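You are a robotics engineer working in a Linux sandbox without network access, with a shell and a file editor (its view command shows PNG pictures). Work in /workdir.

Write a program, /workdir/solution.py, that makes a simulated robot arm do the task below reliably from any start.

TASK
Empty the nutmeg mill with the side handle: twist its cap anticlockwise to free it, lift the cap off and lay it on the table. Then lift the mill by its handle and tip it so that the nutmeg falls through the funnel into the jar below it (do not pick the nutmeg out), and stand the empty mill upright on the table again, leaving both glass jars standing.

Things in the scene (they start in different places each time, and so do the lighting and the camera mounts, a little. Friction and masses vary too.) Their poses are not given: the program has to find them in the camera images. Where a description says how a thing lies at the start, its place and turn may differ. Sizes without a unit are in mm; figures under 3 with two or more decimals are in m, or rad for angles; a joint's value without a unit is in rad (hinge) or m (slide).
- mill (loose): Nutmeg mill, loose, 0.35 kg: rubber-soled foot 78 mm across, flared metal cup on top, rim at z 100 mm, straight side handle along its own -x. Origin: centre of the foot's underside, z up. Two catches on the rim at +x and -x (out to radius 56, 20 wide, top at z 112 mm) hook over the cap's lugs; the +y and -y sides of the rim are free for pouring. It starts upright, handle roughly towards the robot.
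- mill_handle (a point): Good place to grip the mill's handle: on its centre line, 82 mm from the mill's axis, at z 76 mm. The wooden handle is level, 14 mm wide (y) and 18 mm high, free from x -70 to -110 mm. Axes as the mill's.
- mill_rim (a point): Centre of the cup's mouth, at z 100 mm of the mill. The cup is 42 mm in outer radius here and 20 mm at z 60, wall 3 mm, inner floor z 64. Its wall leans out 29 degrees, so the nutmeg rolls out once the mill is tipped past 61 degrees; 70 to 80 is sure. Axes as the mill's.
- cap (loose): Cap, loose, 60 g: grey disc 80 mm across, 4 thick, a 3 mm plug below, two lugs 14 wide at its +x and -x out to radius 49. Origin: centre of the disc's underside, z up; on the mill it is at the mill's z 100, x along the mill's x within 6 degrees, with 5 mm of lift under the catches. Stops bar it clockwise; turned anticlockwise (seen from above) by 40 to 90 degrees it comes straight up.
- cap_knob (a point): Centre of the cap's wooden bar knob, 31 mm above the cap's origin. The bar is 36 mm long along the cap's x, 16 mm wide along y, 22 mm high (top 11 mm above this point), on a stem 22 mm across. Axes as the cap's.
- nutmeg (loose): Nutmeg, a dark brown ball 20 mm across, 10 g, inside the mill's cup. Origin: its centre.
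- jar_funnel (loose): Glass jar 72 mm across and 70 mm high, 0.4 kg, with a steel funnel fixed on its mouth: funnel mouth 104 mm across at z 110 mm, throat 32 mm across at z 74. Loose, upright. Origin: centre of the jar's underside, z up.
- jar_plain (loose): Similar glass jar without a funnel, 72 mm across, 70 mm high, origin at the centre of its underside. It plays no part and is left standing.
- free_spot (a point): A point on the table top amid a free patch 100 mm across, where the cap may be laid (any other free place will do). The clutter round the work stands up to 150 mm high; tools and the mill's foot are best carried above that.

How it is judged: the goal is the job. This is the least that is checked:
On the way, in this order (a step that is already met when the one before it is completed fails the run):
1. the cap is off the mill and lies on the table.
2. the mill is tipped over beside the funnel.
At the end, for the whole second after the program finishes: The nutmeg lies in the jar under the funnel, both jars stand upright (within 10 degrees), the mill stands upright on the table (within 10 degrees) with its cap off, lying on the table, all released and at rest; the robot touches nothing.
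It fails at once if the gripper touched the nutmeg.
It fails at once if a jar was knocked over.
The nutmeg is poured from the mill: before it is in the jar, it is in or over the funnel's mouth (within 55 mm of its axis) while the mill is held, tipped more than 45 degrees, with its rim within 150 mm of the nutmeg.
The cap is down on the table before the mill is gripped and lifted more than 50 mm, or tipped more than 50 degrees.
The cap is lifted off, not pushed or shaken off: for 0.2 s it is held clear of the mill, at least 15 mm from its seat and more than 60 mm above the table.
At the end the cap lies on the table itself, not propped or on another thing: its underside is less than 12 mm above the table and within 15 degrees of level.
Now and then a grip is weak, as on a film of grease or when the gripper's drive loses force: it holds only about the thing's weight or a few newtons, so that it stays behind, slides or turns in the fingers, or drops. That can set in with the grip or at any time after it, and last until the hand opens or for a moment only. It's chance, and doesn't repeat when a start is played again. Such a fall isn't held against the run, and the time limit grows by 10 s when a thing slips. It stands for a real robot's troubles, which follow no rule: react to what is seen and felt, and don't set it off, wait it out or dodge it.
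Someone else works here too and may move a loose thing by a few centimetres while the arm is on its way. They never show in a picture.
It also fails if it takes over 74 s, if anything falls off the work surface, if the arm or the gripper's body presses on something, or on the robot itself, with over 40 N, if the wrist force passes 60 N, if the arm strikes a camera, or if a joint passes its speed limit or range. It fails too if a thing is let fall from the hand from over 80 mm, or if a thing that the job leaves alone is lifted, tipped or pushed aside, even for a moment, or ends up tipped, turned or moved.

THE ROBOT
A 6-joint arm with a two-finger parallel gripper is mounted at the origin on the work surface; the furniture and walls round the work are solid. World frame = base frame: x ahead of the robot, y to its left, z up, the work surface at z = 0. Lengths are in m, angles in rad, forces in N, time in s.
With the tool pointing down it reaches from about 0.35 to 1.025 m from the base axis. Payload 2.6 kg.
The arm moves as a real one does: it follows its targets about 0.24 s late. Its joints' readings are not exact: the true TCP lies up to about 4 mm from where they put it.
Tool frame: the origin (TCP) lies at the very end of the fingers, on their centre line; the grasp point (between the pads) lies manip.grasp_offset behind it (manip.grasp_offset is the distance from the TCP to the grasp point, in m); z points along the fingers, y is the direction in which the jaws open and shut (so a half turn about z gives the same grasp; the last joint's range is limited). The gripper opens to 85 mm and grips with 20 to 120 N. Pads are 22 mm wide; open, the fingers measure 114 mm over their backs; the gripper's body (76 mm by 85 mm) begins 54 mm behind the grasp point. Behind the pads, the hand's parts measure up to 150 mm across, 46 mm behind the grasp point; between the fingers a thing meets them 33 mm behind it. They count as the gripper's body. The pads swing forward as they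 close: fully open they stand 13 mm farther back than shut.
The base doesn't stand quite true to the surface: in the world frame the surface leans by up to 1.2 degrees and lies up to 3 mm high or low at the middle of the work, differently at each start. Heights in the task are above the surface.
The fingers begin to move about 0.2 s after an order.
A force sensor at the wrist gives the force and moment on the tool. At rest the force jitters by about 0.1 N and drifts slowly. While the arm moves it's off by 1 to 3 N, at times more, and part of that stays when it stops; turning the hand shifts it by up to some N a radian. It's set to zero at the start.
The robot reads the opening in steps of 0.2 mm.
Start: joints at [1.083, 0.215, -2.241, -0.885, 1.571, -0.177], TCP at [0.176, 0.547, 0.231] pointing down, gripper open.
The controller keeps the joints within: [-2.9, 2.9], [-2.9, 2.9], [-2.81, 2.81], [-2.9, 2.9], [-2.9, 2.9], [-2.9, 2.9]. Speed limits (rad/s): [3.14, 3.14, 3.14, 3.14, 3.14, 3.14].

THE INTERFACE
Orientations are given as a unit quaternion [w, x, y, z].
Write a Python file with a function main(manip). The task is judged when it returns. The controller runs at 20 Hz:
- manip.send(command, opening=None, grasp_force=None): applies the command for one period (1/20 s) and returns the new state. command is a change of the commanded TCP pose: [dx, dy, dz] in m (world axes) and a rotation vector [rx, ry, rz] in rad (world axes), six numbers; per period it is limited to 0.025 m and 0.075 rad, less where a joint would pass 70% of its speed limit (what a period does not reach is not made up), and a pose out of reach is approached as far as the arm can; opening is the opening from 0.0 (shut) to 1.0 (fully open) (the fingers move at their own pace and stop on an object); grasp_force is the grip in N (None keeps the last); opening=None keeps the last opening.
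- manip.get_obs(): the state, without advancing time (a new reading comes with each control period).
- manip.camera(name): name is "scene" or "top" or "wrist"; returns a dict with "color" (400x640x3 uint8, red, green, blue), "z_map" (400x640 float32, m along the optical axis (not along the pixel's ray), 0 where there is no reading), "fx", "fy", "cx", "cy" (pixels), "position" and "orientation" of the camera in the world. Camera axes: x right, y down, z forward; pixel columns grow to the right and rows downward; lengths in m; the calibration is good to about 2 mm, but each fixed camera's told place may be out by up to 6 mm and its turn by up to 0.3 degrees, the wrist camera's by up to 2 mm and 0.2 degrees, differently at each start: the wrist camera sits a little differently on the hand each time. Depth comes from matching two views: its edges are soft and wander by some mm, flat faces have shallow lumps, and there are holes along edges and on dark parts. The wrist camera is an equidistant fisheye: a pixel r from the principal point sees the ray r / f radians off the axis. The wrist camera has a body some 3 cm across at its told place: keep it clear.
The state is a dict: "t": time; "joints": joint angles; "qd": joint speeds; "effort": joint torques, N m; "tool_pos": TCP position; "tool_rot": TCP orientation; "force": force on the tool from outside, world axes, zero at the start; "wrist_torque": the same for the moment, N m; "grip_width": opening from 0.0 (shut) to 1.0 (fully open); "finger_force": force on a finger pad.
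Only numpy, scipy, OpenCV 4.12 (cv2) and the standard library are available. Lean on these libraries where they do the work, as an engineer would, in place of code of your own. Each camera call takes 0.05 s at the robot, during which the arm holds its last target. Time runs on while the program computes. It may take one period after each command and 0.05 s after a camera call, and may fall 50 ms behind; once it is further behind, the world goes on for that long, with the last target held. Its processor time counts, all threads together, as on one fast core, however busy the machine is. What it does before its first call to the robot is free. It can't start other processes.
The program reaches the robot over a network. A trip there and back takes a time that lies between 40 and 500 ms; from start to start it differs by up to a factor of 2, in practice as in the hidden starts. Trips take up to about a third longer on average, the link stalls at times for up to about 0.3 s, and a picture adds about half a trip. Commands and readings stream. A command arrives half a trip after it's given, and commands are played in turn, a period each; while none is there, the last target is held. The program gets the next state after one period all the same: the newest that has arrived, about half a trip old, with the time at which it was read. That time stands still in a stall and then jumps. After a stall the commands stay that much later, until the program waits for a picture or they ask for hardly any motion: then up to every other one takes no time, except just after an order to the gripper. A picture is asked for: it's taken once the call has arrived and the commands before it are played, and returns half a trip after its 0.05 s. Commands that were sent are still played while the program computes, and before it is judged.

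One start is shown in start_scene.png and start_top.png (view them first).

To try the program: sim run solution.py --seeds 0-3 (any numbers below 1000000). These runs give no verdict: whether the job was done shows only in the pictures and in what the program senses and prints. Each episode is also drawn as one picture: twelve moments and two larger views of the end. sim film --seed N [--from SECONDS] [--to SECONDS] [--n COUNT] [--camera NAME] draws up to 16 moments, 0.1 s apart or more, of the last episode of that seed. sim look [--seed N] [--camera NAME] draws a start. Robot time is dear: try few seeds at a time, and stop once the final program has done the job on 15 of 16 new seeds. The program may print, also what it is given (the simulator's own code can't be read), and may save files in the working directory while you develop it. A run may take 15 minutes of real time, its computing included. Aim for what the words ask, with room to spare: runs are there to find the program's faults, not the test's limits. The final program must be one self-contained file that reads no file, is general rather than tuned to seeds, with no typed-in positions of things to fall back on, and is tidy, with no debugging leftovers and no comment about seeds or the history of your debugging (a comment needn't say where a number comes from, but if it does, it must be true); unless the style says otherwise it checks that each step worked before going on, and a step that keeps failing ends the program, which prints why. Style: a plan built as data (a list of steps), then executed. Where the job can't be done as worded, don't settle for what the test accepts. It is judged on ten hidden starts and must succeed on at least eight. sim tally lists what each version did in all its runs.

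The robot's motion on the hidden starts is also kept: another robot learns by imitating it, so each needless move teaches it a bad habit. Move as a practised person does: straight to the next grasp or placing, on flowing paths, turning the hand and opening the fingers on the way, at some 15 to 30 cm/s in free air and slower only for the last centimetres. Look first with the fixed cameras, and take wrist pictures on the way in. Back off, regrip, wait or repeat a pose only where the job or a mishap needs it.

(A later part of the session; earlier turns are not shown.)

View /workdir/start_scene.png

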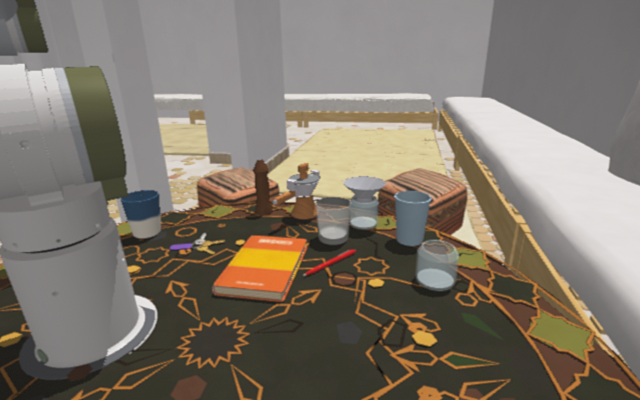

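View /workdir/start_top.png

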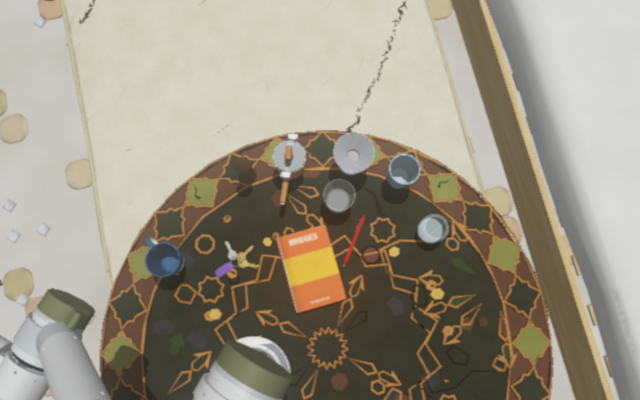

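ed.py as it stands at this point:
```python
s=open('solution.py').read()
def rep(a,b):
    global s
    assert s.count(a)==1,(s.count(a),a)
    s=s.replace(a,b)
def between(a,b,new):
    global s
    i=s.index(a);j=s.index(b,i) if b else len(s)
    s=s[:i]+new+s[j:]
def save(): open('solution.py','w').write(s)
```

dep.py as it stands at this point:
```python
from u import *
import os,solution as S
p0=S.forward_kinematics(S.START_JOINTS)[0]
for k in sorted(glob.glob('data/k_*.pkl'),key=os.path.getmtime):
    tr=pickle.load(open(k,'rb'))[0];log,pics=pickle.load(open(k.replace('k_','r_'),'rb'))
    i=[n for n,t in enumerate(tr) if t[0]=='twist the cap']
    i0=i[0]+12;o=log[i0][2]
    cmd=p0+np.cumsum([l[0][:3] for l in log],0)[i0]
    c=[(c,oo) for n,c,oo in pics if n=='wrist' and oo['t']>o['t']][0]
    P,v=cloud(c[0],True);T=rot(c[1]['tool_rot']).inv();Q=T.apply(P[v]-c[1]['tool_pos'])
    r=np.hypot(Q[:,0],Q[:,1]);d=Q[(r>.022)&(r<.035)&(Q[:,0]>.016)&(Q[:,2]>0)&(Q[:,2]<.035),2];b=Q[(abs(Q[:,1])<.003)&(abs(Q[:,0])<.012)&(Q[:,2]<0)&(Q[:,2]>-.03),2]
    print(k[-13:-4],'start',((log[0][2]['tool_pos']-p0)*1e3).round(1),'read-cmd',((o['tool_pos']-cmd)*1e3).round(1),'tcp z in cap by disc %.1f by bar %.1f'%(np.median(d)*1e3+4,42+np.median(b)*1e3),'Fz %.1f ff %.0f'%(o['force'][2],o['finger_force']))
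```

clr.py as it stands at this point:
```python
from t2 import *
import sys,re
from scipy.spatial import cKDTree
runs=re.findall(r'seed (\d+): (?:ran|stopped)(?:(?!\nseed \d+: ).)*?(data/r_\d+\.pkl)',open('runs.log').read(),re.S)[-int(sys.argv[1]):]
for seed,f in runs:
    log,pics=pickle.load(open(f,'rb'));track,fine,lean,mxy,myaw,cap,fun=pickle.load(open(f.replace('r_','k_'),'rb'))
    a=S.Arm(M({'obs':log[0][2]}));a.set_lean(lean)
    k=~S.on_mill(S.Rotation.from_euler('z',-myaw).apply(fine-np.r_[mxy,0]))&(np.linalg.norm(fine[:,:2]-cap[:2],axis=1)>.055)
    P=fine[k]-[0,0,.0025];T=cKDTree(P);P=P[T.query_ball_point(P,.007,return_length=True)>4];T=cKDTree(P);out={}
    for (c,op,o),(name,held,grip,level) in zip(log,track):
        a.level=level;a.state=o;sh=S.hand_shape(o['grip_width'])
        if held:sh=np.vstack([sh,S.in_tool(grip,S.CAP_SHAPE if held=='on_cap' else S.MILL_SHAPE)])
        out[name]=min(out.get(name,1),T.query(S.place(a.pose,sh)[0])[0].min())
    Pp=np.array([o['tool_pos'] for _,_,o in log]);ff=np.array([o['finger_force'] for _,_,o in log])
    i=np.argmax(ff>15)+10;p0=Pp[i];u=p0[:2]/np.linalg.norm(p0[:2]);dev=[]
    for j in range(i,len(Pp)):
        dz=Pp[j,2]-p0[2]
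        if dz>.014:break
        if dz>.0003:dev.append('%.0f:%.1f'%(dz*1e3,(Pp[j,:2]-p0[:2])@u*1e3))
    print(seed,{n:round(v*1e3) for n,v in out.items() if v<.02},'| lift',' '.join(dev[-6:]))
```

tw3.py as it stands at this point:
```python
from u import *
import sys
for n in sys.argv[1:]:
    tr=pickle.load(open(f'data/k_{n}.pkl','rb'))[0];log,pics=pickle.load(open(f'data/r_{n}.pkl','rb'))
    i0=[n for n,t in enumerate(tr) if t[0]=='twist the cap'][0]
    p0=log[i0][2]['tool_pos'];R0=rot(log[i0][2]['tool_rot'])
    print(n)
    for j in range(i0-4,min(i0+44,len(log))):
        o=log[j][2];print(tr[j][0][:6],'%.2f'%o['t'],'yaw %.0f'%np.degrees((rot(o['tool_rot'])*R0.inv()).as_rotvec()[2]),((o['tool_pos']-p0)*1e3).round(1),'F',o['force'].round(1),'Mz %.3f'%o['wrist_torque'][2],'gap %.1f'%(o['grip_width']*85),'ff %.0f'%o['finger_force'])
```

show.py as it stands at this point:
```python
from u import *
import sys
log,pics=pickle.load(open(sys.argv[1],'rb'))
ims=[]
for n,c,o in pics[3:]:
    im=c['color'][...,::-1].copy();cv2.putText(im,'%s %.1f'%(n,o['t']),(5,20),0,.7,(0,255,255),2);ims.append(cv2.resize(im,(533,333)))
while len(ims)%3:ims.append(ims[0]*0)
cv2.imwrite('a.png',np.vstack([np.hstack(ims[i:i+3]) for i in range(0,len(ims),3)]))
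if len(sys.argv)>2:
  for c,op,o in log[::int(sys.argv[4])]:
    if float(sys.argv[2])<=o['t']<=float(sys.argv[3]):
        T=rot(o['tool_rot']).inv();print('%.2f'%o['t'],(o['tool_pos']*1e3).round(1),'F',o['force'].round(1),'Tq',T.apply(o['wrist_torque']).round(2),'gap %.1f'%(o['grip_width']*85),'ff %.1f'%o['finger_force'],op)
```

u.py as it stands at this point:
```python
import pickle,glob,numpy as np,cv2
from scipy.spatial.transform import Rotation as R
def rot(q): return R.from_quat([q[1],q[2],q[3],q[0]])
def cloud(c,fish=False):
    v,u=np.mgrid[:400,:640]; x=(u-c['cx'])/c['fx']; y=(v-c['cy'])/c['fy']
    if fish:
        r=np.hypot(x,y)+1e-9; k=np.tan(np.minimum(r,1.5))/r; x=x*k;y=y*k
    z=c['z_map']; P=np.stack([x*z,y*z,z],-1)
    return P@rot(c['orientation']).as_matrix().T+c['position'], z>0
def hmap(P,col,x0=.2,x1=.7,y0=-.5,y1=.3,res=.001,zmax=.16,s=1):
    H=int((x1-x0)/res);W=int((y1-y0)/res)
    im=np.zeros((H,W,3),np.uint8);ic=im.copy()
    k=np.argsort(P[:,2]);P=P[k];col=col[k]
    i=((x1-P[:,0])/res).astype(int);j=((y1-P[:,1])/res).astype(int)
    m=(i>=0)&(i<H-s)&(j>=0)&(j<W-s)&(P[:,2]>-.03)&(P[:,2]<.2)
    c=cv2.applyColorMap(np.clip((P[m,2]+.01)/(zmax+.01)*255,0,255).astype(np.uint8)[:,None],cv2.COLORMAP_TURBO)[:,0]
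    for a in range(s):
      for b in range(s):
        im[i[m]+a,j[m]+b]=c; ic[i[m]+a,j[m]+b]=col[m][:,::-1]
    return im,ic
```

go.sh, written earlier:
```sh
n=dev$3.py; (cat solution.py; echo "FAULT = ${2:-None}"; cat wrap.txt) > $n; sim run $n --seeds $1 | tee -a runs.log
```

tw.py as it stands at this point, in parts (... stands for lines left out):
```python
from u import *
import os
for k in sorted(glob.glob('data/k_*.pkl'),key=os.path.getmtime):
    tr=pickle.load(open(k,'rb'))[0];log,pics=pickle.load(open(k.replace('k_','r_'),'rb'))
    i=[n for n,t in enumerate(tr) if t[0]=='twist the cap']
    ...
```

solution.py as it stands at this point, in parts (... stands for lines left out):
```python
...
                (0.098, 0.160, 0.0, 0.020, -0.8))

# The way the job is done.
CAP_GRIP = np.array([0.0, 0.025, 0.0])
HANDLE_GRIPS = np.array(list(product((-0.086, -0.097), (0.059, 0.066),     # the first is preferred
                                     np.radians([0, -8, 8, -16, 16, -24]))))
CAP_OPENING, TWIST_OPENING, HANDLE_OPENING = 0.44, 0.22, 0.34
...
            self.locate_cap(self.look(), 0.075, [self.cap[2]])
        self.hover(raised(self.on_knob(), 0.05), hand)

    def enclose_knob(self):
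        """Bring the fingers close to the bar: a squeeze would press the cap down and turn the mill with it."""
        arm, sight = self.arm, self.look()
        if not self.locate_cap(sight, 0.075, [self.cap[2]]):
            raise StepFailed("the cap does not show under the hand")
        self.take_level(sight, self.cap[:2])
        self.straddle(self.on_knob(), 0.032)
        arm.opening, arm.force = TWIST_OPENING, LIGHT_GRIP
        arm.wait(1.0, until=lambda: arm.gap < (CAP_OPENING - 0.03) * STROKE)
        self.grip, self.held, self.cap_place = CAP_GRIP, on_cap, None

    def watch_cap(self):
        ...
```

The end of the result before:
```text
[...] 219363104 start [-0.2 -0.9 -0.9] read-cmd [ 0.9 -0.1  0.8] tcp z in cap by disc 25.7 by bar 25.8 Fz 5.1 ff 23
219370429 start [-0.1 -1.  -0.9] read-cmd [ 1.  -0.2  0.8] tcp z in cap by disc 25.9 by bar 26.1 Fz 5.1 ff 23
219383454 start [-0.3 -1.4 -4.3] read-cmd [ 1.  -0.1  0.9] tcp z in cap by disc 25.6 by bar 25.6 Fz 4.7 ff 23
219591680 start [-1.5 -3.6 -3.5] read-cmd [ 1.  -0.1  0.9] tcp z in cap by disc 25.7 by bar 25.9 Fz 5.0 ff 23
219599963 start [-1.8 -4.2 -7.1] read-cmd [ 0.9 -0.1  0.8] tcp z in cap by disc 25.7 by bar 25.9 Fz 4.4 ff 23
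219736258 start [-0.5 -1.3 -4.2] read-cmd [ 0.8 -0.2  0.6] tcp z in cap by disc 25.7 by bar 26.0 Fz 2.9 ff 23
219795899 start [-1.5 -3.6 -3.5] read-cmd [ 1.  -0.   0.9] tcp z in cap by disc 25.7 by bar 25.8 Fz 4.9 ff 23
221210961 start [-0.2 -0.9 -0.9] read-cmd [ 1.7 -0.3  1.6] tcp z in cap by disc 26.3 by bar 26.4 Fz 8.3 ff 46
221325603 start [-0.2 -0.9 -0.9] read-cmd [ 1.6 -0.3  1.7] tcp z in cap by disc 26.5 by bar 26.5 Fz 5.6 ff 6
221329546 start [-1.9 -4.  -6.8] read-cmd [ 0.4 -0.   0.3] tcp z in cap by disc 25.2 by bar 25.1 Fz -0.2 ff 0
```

```bash
cd /workdir && cat > e10.py <<'E'
from ed import *
rep("CAP_GRIP = np.array([0.0, 0.025, 0.0])\n","CAP_GRIP = np.array([0.0, 0.0285, 0.0])              # the fingertips stay well above the knob's stem\n")
between('''    def enclose_knob''','''        self.take_level(sight, self.cap[:2])''','''    def enclose_knob(self):
        """Bring the fingers close to the bar; a squeeze can press the cap down so that the mill turns with it."""
        arm = self.arm
        for _ in range(2):      # a finger may hide the knob while the hand is still arriving
            sight = self.look()
            if self.locate_cap(sight, 0.075, [self.cap[2]]):
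                break
        else:
            raise StepFailed("the cap does not show under the hand")
''')
save()
E
python3 e10.py && awk 'length>120' solution.py; sh go.sh 115 && python3 dep.py 2>/dev/null | tail -1; python3 clr.py 1; python3 tw3.py $(ls -t data | grep '^k_' | head -1 | sed 's/k_//;s/.pkl//') | awk 'NR%3==0'
```

```text
seed 115: ran (33.75 s, 0.62 s of it while the program computed)
  peaks (forces smoothed over 0.04 s; joint_speed as a share of its limit): {'wrist_N': 5.41, 'joint_speed': 0.42}
  printed:
      0.0 s  survey
      0.3 s  reach over the knob
      3.6 s  enclose the knob
      5.3 s  twist the cap
      6.4 s  grip the knob
      6.7 s  lift the cap
             failed: the knob slipped in the fingers
      9.1 s  reach over the knob
      9.5 s  enclose the knob
     10.9 s  twist the cap
     11.2 s  grip the knob
     11.5 s  lift the cap
             failed: the mill came up with the cap
     15.7 s  reach over the handle
     17.1 s  grip the handle
             failed: the open mill does not show under the hand
     18.1 s  reach over the handle
     19.1 s  grip the handle
             failed: the fingers stand 1 mm apart, not 14
     23.4 s  reach over the handle
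     23.8 s  grip the handle
             failed: the fingers stand 1 mm apart, not 14
     28.0 s  reach over the handle
     28.4 s  grip the handle
             failed: the fingers stand 0 mm apart, not 14
    Stopped: 'grip the handle' keeps failing: the fingers stand 0 mm apart, not 14.
    end 32.125
    data/r_221489765.pkl
seed 115 drawn, picture: /workdir/pics/film_58_115.png
1 run
221489765 start [-0.2 -0.9 -0.9] read-cmd [0.4 0.  0.3] tcp z in cap by disc 28.5 by bar 28.5 Fz 0.1 ff 0
115 {} | lift 1:0.8 0:0.5 1:-0.0 3:-0.1 6:-0.1 12:0.2
enclos 5.20 yaw -0 [ 0.3 -0.   0.5] F [ 0.3 -0.2 -0.2] Mz -0.012 gap 37.5 ff 0
twist  5.34 yaw 0 [0. 0. 0.] F [ 0.4  0.  -0.3] Mz -0.006 gap 21.7 ff 0
twist  5.49 yaw 0 [-0.2  0.  -0.3] F [ 0.4  0.2 -0.2] Mz -0.002 gap 18.7 ff 0
twist  5.64 yaw 1 [-0.3  0.  -0.5] F [0.2 0.2 0.2] Mz -0.008 gap 18.7 ff 0
twist  5.79 yaw 5 [-0.3  0.  -0.5] F [-0.4 -0.6 -0.5] Mz -0.003 gap 18.7 ff 0
twist  5.94 yaw 13 [-0.3  0.  -0.5] F [-0.1 -0.2  0.1] Mz -0.009 gap 18.7 ff 0
twist  6.09 yaw 22 [-0.3 -0.  -0.5] F [ 0.2 -0.1  0.7] Mz -0.012 gap 18.7 ff 0
grip t 6.42 yaw 41 [-0.3 -0.  -0.5] F [ 0.1 -0.   0.3] Mz -0.002 gap 18.7 ff 0
grip t 6.55 yaw 46 [-0.3 -0.  -0.5] F [ 0.2 -0.3  0.3] Mz -0.015 gap 18.7 ff 0
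lift t 6.72 yaw 51 [-0.2 -0.1 -0.3] F [-0.5  0.   1.1] Mz -0.010 gap 15.4 ff 22
lift t 6.87 yaw 55 [-0.  -0.1 -0.4] F [0.3 0.1 1. ] Mz -0.027 gap 15.4 ff 21
lift t 7.01 yaw 56 [ 0.2 -0.1 -1.1] F [ 0.2 -0.3 -0. ] Mz -0.006 gap 15.9 ff 1
lift t 7.15 yaw 56 [ 0.9 -0.2  0.7] F [0.3 0.1 0.9] Mz -0.003 gap 16.1 ff 0
lift t 7.30 yaw 56 [ 1.  -0.2  0.7] F [ 0.1 -0.1 -0.1] Mz 0.003 gap 15.9 ff 2
lift t 7.60 yaw 55 [ 1.9 -0.5  2. ] F [0.4 0.3 0. ] Mz -0.016 gap 15.3 ff 26
lift t 7.77 yaw 55 [ 1.6 -0.4  1.5] F [-1.2  0.8  5. ] Mz -0.006 gap 15.3 ff 27
```

```bash
cd /workdir && python3 show.py data/r_221489765.pkl 6.6 16 2
```

View /workdir/a.png

View /workdir/pics/film_58_115.png

```text
6.61 [539.7 -20.8 125.9] F [0.6 0.2 0.7] Tq [-0.02  0.01  0.02] gap 18.7 ff 0.2 0.0
6.72 [539.9 -20.8 126.1] F [-0.5  0.   1.1] Tq [-0.11 -0.01  0.01] gap 15.4 ff 22.4 0.0
6.81 [539.8 -20.8 126.1] F [ 0.3 -0.6  1.5] Tq [-0.13 -0.03  0.03] gap 15.4 ff 22.6 0.0
6.91 [540.1 -20.9 126. ] F [ 0.3 -0.2  1. ] Tq [-0.04 -0.07  0.02] gap 15.7 ff 8.8 0.0
7.01 [540.2 -20.9 125.3] F [ 0.2 -0.3 -0. ] Tq [-0.04  0.    0.01] gap 15.9 ff 1.3 0.0
7.11 [540.5 -20.9 126.4] F [-0.5 -0.  -0.3] Tq [ 0.02  0.01 -0.  ] gap 16.1 ff 0.7 0.0
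7.21 [540.6 -21.  126.6] F [ 0.1 -0.2 -0.3] Tq [-0.05  0.    0.  ] gap 16.1 ff 1.0 0.0
7.30 [541.  -21.  127.1] F [ 0.1 -0.1 -0.1] Tq [-0.01  0.01 -0.  ] gap 15.9 ff 1.6 0.0
7.39 [542.  -21.3 128.1] F [ 0.1 -0.1 -0.3] Tq [-0.01 -0.01  0.01] gap 15.3 ff 26.3 0.0
7.67 [541.7 -21.2 128.1] F [ 0.3  0.3 -0.1] Tq [-0.02  0.02  0.01] gap 15.3 ff 26.3 0.0
7.77 [541.6 -21.2 127.9] F [-1.2  0.8  5. ] Tq [ 0.3 -0.   0. ] gap 15.3 ff 27.0 0.44
7.88 [541.7 -21.2 127.9] F [-1.2  0.8  5.5] Tq [ 0.29 -0.01  0.  ] gap 15.3 ff 27.1 0.44
7.97 [541.4 -21.1 127.5] F [0.9 0.1 0.5] Tq [-0.03  0.03  0.01] gap 18.8 ff 0.0 0.44
8.07 [540.7 -21.  126.8] F [ 0.8 -0.2  0.7] Tq [-0.05  0.    0.02] gap 33.4 ff 0.0 0.44
8.17 [539.2 -20.7 125.2] F [-0.  -0.5 -0.7] Tq [ 0.   -0.02  0.  ] gap 37.3 ff 0.0 0.44
8.28 [540.3 -20.9 126.2] F [ 0.4 -0.3 -0.1] Tq [-0.03 -0.01  0.  ] gap 37.5 ff 0.0 0.44
8.36 [540.9 -21.1 127.8] F [ 0.6 -0.1 -0.3] Tq [-0.02  0.01 -0.  ] gap 37.5 ff 0.0 0.44
8.47 [540.8 -21.1 133.5] F [ 0.1  0.  -0.7] Tq [-0.01  0.01  0.01] gap 37.5 ff 0.0 0.44
8.56 [541.4 -21.2 144.6] F [ 0.5  0.3 -0.8] Tq [-0.03 -0.01  0.  ] gap 37.5 ff 0.0 0.44
8.67 [542.2 -21.3 163.2] F [-0.2 -0.3 -0.8] Tq [-0.02  0.01  0.01] gap 37.5 ff 0.0 0.44
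8.77 [543.1 -21.5 182.8] F [-0.2 -0.6 -0.6] Tq [-0.01 -0.01  0.  ] gap 37.5 ff 0.0 0.44
8.87 [543.8 -21.6 199.9] F [ 0.7 -0.1  0. ] Tq [-0.01 -0.    0.  ] gap 37.5 ff 0.0 0.44
9.23 [542.7 -20.7 216.3] F [ 0.1 -0.1  0.2] Tq [-0.01  0.    0.01] gap 37.5 ff 0.0 0.44
9.32 [542.8 -20.4 216.8] F [ 0.1 -0.   0.1] Tq [-0.02  0.    0.  ] gap 37.5 ff 0.0 0.44
9.43 [542.9 -20.3 217. ] F [ 0.3 -0.1  0.1] Tq [-0.02 -0.01 -0.  ] gap 37.5 ff 0.0 0.44
9.53 [543.  -20.4 217.1] F [-0.2  0.  -0.6] Tq [ 0.03 -0.02 -0.  ] gap 37.5 ff 0.0 0.44
9.78 [543.2 -20.5 200.1] F [ 0.1 -0.  -0.8] Tq [ 0.   -0.01  0.  ] gap 37.5 ff 0.0 0.44
9.88 [543.7 -20.5 195.4] F [ 0.2 -0.7  0.3] Tq [-0.02 -0.02 -0.  ] gap 37.5 ff 0.0 0.44
9.97 [543.9 -20.9 189.4] F [0.5 0.4 1. ] Tq [-0.01  0.01 -0.  ] gap 37.5 ff 0.0 0.44
10.08 [543.2 -21.4 179.1] F [-0.2  0.5  0.3] Tq [0.01 0.01 0.  ] gap 37.5 ff 0.0 0.44
10.18 [543.  -21.7 168.4] F [0.1 0.5 0.3] Tq [-0.01  0.01  0.  ] gap 37.5 ff 0.0 0.44
10.28 [542.5 -21.9 156.9] F [ 0.2 -0.1 -0.8] Tq [-0.02  0.    0.  ] gap 37.5 ff 0.0 0.44
10.37 [542.1 -22.  147.7] F [-0.  -0.1 -0.9] Tq [-0.   -0.    0.01] gap 37.5 ff 0.0 0.44
10.48 [541.7 -22.1 137.8] F [ 0.4 -0.1 -0.2] Tq [-0.02  0.01  0.01] gap 37.5 ff 0.0 0.44
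10.58 [541.5 -22.3 132.1] F [0.3 0.1 0.3] Tq [-0.01  0.01  0.  ] gap 37.5 ff 0.0 0.44
10.67 [541.3 -22.5 129.2] F [ 0.6  0.2 -0.6] Tq [-0.02  0.    0.02] gap 37.5 ff 0.0 0.22
10.78 [541.3 -22.7 127.4] F [ 0.3 -0.1 -0.1] Tq [-0.01  0.    0.01] gap 37.5 ff 0.0 0.22
10.88 [541.4 -22.8 126.7] F [ 0.2  0.1 -0. ] Tq [-0.01  0.01  0.01] gap 36.0 ff 0.0 0.22
10.97 [541.3 -22.8 126.4] F [ 0.3 -0.1  0.1] Tq [-0.02  0.    0.01] gap 21.7 ff 0.0 0.22
11.24 [541.2 -22.8 126. ] F [0.2 0.  0.1] Tq [-0.01  0.    0.01] gap 18.7 ff 0.0 0.0
11.35 [541.2 -22.8 125.9] F [0.2 0.  0.2] Tq [-0.01  0.01 -0.  ] gap 18.7 ff 0.0 0.0
11.46 [541.2 -22.8 125.9] F [-0.1  0.   0.2] Tq [-0.01  0.   -0.  ] gap 18.7 ff 0.0 0.0
11.55 [541.3 -22.9 126. ] F [ 0.3 -0.2  0.9] Tq [-0.06 -0.01  0.01] gap 15.4 ff 22.4 0.0
11.65 [541.7 -23.  126. ] F [-0.2 -0.1  0.6] Tq [ 0.02 -0.03  0.01] gap 15.4 ff 22.4 0.0
11.75 [542.4 -23.1 126.1] F [-0.9  0.2  1.6] Tq [0.18 0.   0.01] gap 15.4 ff 22.5 0.0
11.85 [542.9 -23.3 126. ] F [-1.3  0.1  4.1] Tq [ 0.19 -0.07  0.02] gap 15.4 ff 22.9 0.0
11.95 [542.2 -23.1 126.6] F [ 0.   0.2 -1. ] Tq [ 0.   -0.   -0.01] gap 15.4 ff 22.3 0.0
12.06 [542.8 -23.2 131.6] F [ 0.6  0.4 -1.8] Tq [ 0.18 -0.01 -0.  ] gap 15.4 ff 21.9 0.0
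12.14 [542.5 -23.2 136.1] F [ 0.5 -0.6 -3.5] Tq [ 0.19 -0.11 -0.  ] gap 15.4 ff 22.0 0.0
12.26 [543.3 -23.4 145.7] F [ 0.1  0.2 -2.3] Tq [ 0.15 -0.09  0.01] gap 15.4 ff 22.0 0.0
12.51 [544.8 -23.6 169.2] F [0.2 0.3 0. ] Tq [-0.02  0.02  0.  ] gap 15.4 ff 22.3 0.0
12.57 [545.8 -23.9 172.9] F [-0.   0.2  0.4] Tq [-0.01 -0.01  0.  ] gap 15.4 ff 22.2 0.0
12.57 [545.8 -23.9 172.9] F [-0.   0.2  0.4] Tq [-0.01 -0.01  0.  ] gap 15.4 ff 22.2 0.0
12.82 [546.3 -24.1 166.8] F [ 0.9 -0.2 -1.2] Tq [-0.06  0.01  0.01] gap 15.4 ff 22.2 0.0
12.93 [545.3 -23.9 163.9] F [ 0.5 -0.3 -0.7] Tq [-0.03  0.    0.01] gap 15.4 ff 22.2 0.0
13.19 [544.3 -23.6 161.7] F [ 0.3  0.5 -0.4] Tq [-0.02  0.01  0.01] gap 15.4 ff 22.2 0.0
13.29 [544.2 -23.5 161.5] F [ 0.4  0.5 -0.2] Tq [-0.02  0.03  0.01] gap 15.4 ff 22.2 0.0
13.39 [544.3 -23.5 161.1] F [ 0.2  0.5 -0.1] Tq [-0.01  0.02  0.01] gap 15.4 ff 22.2 0.0
13.50 [544.5 -23.5 159.3] F [-0.2  0.1  0.2] Tq [-0.01  0.01  0.  ] gap 15.4 ff 22.2 0.0
13.59 [544.4 -23.1 156.1] F [-0.1  0.9 -0.1] Tq [ 0.01  0.02 -0.  ] gap 15.4 ff 22.2 0.0
13.69 [544.2 -22.9 151.6] F [-0.  -0.1 -0.2] Tq [-0.01  0.    0.  ] gap 15.4 ff 22.2 0.0
13.79 [544.2 -22.9 147. ] F [ 0.1  0.2 -0.8] Tq [-0.02  0.01  0.01] gap 15.4 ff 22.2 0.0
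13.90 [544.3 -22.9 141.9] F [-0.1 -0.  -0.8] Tq [-0.02 -0.    0.  ] gap 15.4 ff 22.2 0.0
13.99 [544.2 -22.9 137.5] F [ 0.4 -0.1 -0.6] Tq [-0.02  0.01  0.01] gap 15.4 ff 22.2 0.0
14.09 [544.  -22.9 133. ] F [ 0.1 -0.1 -0.3] Tq [-0.01  0.01  0.  ] gap 15.4 ff 22.2 0.0
14.19 [543.9 -22.8 129.9] F [ 0.1  0.4 -0.6] Tq [-0.01  0.01  0.01] gap 15.4 ff 22.2 0.44
14.22 [543.9 -22.8 129.4] F [-0.   0.2 -0.7] Tq [-0.01  0.01  0.  ] gap 15.4 ff 22.2 0.44
14.40 [544.2 -22.7 128. ] F [0.1 0.1 0.1] Tq [-0.    0.01 -0.  ] gap 17.8 ff 0.0 0.44
14.50 [544.4 -22.8 128. ] F [0.1 0.1 0.3] Tq [-0.  0. -0.] gap 32.3 ff 0.0 0.44
14.59 [544.3 -22.8 127.8] F [0.2 0.3 0.3] Tq [-0.02  0.02  0.01] gap 37.3 ff 0.0 0.44
14.70 [544.2 -22.7 127.6] F [0.2 0.5 0.3] Tq [-0.01  0.02  0.01] gap 37.5 ff 0.0 0.44
14.79 [544.2 -22.7 127.5] F [0.  0.5 0.3] Tq [-0.01  0.02  0.  ] gap 37.5 ff 0.0 0.44
14.90 [544.2 -22.7 127.6] F [0.1 0.5 0.3] Tq [-0.    0.02  0.01] gap 37.5 ff 0.0 0.44
14.99 [542.7 -22.6 127.8] F [ 0.5 -0.  -0.2] Tq [-0.04 -0.01  0.01] gap 37.5 ff 0.0 0.44
15.09 [540.1 -21.8 135.2] F [-0.3  0.3 -1.7] Tq [0.01 0.   0.01] gap 37.5 ff 0.0 0.44
15.20 [540.7 -22.  151.7] F [1.5 0.2 0.7] Tq [-0.03  0.01  0.01] gap 37.5 ff 0.0 0.44
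15.29 [541.7 -22.2 168.6] F [ 0.4 -0.7  0.3] Tq [-0.02 -0.02  0.  ] gap 37.5 ff 0.0 0.44
15.40 [542.7 -22.1 187.3] F [ 0.8 -0.3  1.4] Tq [-0.01  0.01  0.  ] gap 37.5 ff 0.0 0.44
15.49 [542.9 -22.  198. ] F [ 0.6 -0.2  0.6] Tq [-0.02  0.01  0.01] gap 37.5 ff 0.0 0.44
15.96 [544.1 -22.1 210.3] F [0.3 0.4 0.4] Tq [-0.01  0.02  0.01] gap 37.5 ff 0.0 0.34
```

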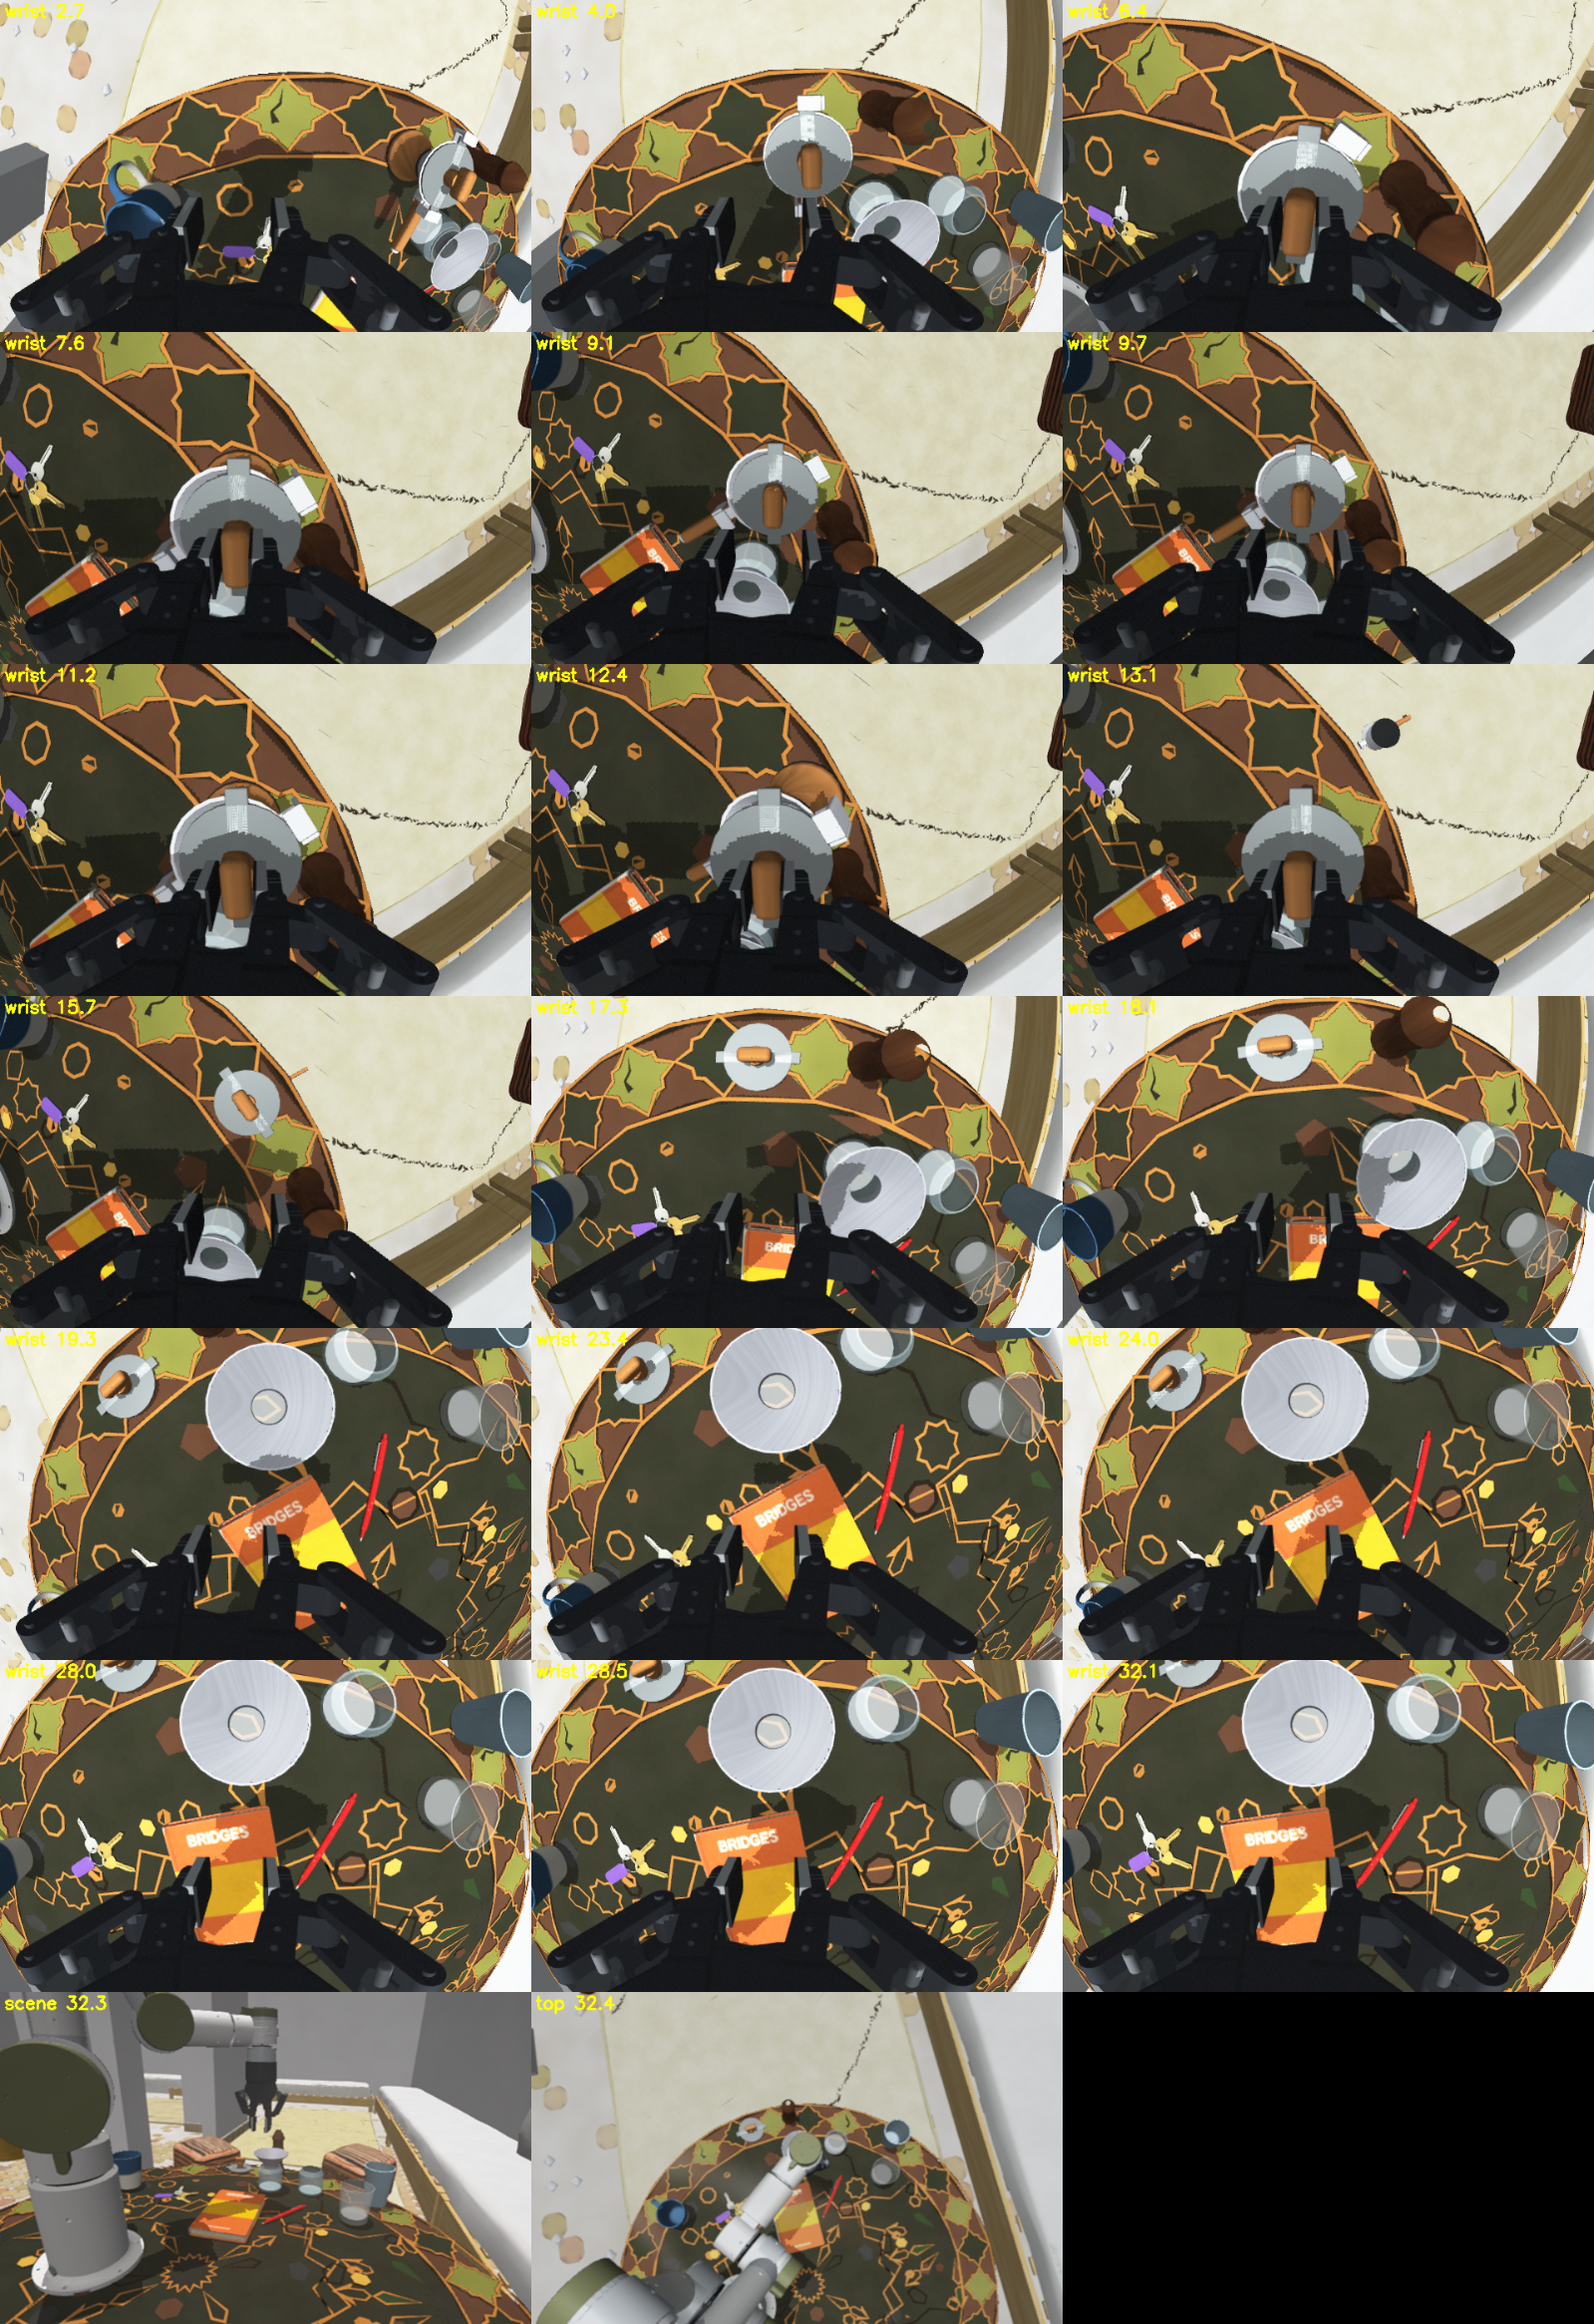

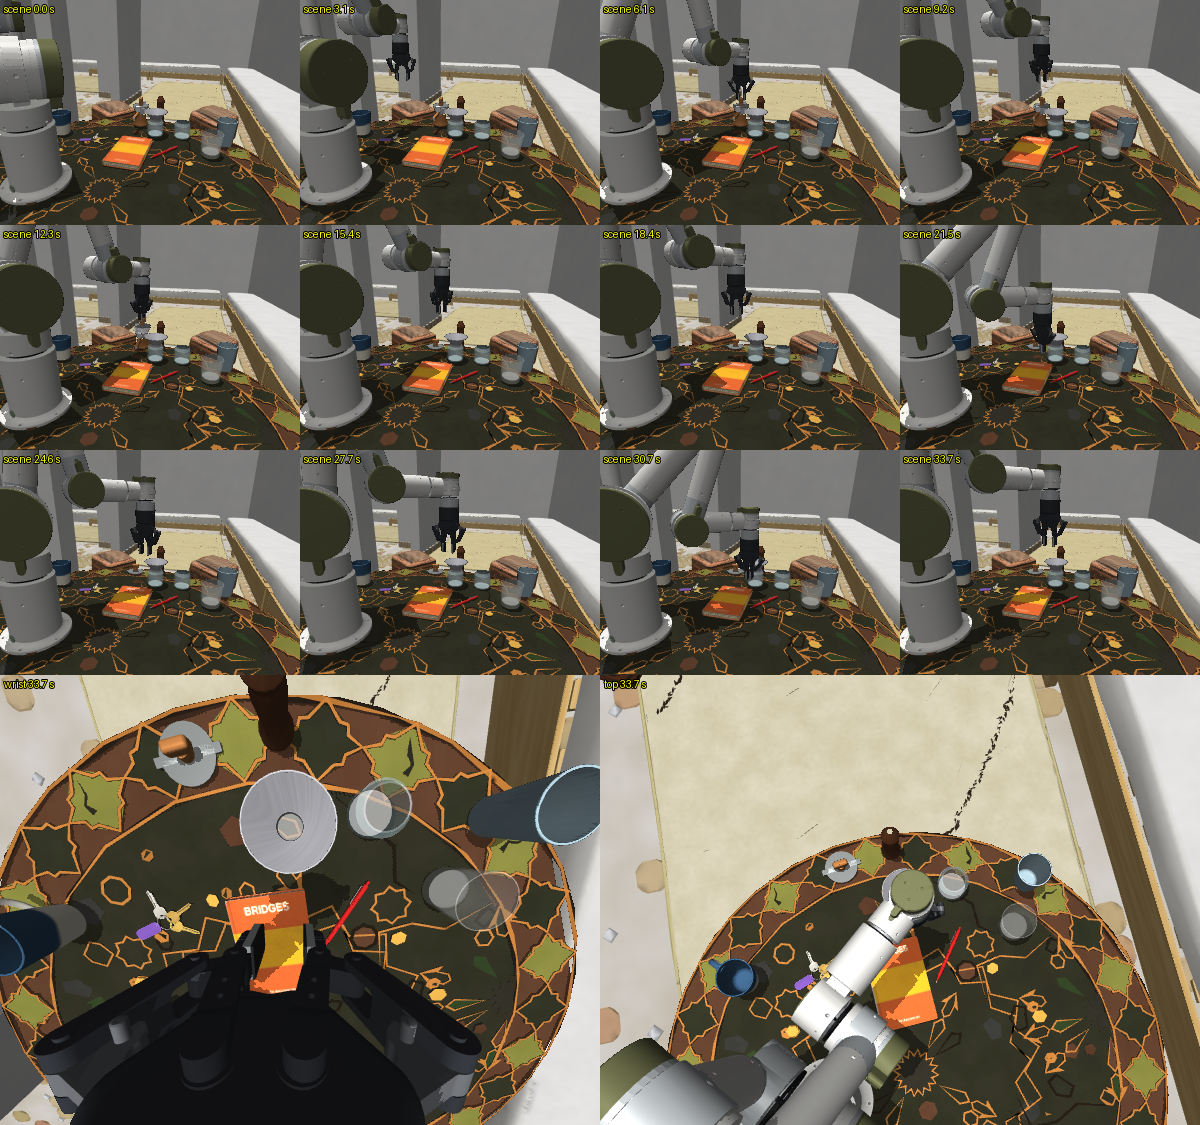

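```bash
cd /workdir && cat > sn.py <<'E'
from u import *
import os,solution as S
for k in sorted(glob.glob('data/k_*.pkl'),key=os.path.getmtime):
    K=pickle.load(open(k,'rb'));tr=K[0];log,pics=pickle.load(open(k.replace('k_','r_'),'rb'))
    names=[t[0] for t in tr]
    for i0 in [i for i in range(1,len(tr)) if names[i]=='lift the cap'!=names[i-1]]:
        it=max(i for i in range(1,i0+1) if names[i] in('twist the cap','lift the cap') and names[i-1] not in ('twist the cap',) and (names[i]=='twist the cap' or names[i-1]=='grip the knob' and i==i0 and 'twist the cap' not in names[i0-30:i0]))
        P=np.array([l[2]['tool_pos'] for l in log]);p0=P[min(it+6,i0)]
        if p0[2]<.1: continue
        u=p0[:2]/np.linalg.norm(p0[:2]);seg=np.arange(i0,min(i0+24,len(log)));z=(P[seg,2]-p0[2])*1e3;d=(P[seg,:2]-p0[:2])@u*1e3
        M0=np.mean([l[2]['wrist_torque'] for l in log[it-8:it-4]],0)
        M=np.array([np.linalg.norm((log[j][2]['wrist_torque']-M0)[:2]) for j in seg])
        zz=np.maximum.accumulate(z)
        print(k[-13:-4],'dev',np.interp([.5,2,3,5,8,12],zz,d).round(1),'M',M[(z>5)&(z<25)].round(2),'zmax %.0f'%z.max())
E
python3 sn.py
cat > cat.py <<'E'
from u import *
import sys
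log,pics=pickle.load(open('data/r_221489765.pkl','rb'))
ims=[]
for i in (4,5,6,8,9,10):
    n,c,o=pics[i];P,v=cloud(c,True);p=o['tool_pos'];x,y=.540,-.021
    im,ic=hmap(P[v],c['color'][v],x-.075,x+.075,y-.075,y+.075,.0005,.145,2)
    ims.append(np.vstack([im,ic]))
cv2.imwrite('a.png',np.hstack(ims))
E
python3 cat.py
```

View /workdir/a.png

```text
218489314 dev [-1.3 -1.3 -1.3 -1.3 -0.5  0.5] M [0.   0.02 0.02] zmax 55
218512157 dev [-1.1 -2.  -1.9 -1.4 -0.6  0.3] M [0.02 0.02 0.02] zmax 54
218513082 dev [-1.  -1.8 -1.6 -1.  -0.2  0.6] M [0.01 0.02 0.01 0.02] zmax 55
218540321 dev [-0.7 -1.8 -1.7 -1.3 -0.4  0.3] M [0.03 0.02 0.01] zmax 55
218550380 dev [-0.8 -1.4 -1.4 -0.9 -0.2  0.4] M [0.02 0.02 0.02] zmax 60
218579644 dev [0.8 1.1 1.3 1.7 2.1 2.2] M [0.03 0.04 0.15 0.02] zmax 67
218839762 dev [-0.7 -1.8 -1.7 -1.3 -0.4  0.3] M [0.03 0.02 0.01] zmax 68
218861566 dev [-0.6 -1.5 -1.3 -0.8  0.   0.8] M [0.04 0.01] zmax 55
218936587 dev [0.6 0.9 1.2 1.6 2.  2.3] M [0.01 0.02 0.   0.   0.   0.  ] zmax 48
218936587 dev [-1.1 -0.5 -0.   0.5  1.1  1.5] M [0.13 0.13 0.09 0.22] zmax 45
218936587 dev [-1.6 -2.2 -2.2 -1.5 -0.7  0.1] M [0.02 0.22 0.01] zmax 67
219053159 dev [-1.2 -2.1 -2.1 -1.5 -0.7  0.1] M [0.03 0.03 0.03] zmax 54
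219078939 dev [-0.4 -1.2 -1.1 -0.8 -0.1  0.7] M [0.04 0.02 0.03] zmax 59
219106054 dev [-1.  -0.6 -0.2  0.4  0.8  1.2] M [0.01 0.01 0.03] zmax 55
219363104 dev [-1.1 -1.9 -1.9 -1.4 -0.6  0.3] M [0.01 0.03 0.  ] zmax 66
219370429 dev [-1.1 -1.8 -1.6 -1.2 -0.5  0.3] M [0.01 0.23 0.02 0.03 0.03 0.04] zmax 34
219370429 dev [-0.   0.3  0.5  1.   1.3  0.9] M [0.02 0.02 0.05] zmax 60
219383454 dev [-1.2 -2.  -1.8 -1.3 -0.6  0.2] M [0.02 0.02 0.01] zmax 55
219383454 dev [-2.  -2.3 -2.3 -1.8 -1.  -0.2] M [0.04 0.03 0.04] zmax 55
219591680 dev [-1.3 -2.3 -2.1 -1.7 -0.8  0. ] M [0.04 0.02 0.03] zmax 59
219599963 dev [-1.4 -2.3 -2.2 -1.8 -1.  -0.1] M [0.03 0.02 0.02] zmax 55
219736258 dev [-0.3 -0.9 -0.8 -0.4  0.4  1.1] M [0.02 0.02 0.02] zmax 62
219795899 dev [-1.3 -2.  -2.  -1.6 -0.7  0.1] M [0.02 0.03 0.02] zmax 59
221210961 dev [-1.1 -2.7 -2.6 -2.3 -1.5 -0.6] M [0.03 0.02 0.02] zmax 17
221325603 dev [-1.  -2.2 -2.1 -1.7 -0.9 -0.1] M [0.02 0.02] zmax 13
221329546 dev [0.8 0.6 0.5 1.  1.5 1.8] M [0.02 0.17 0.05 0.04] zmax 16
221489765 dev [0.9 2.2 1.2 1.2 1.2 1.2] M [] zmax 2
221489765 dev [1.3 1.  1.1 1.5 1.4 1.5] M [0.2  0.12 0.23 0.22 0.19] zmax 47
```

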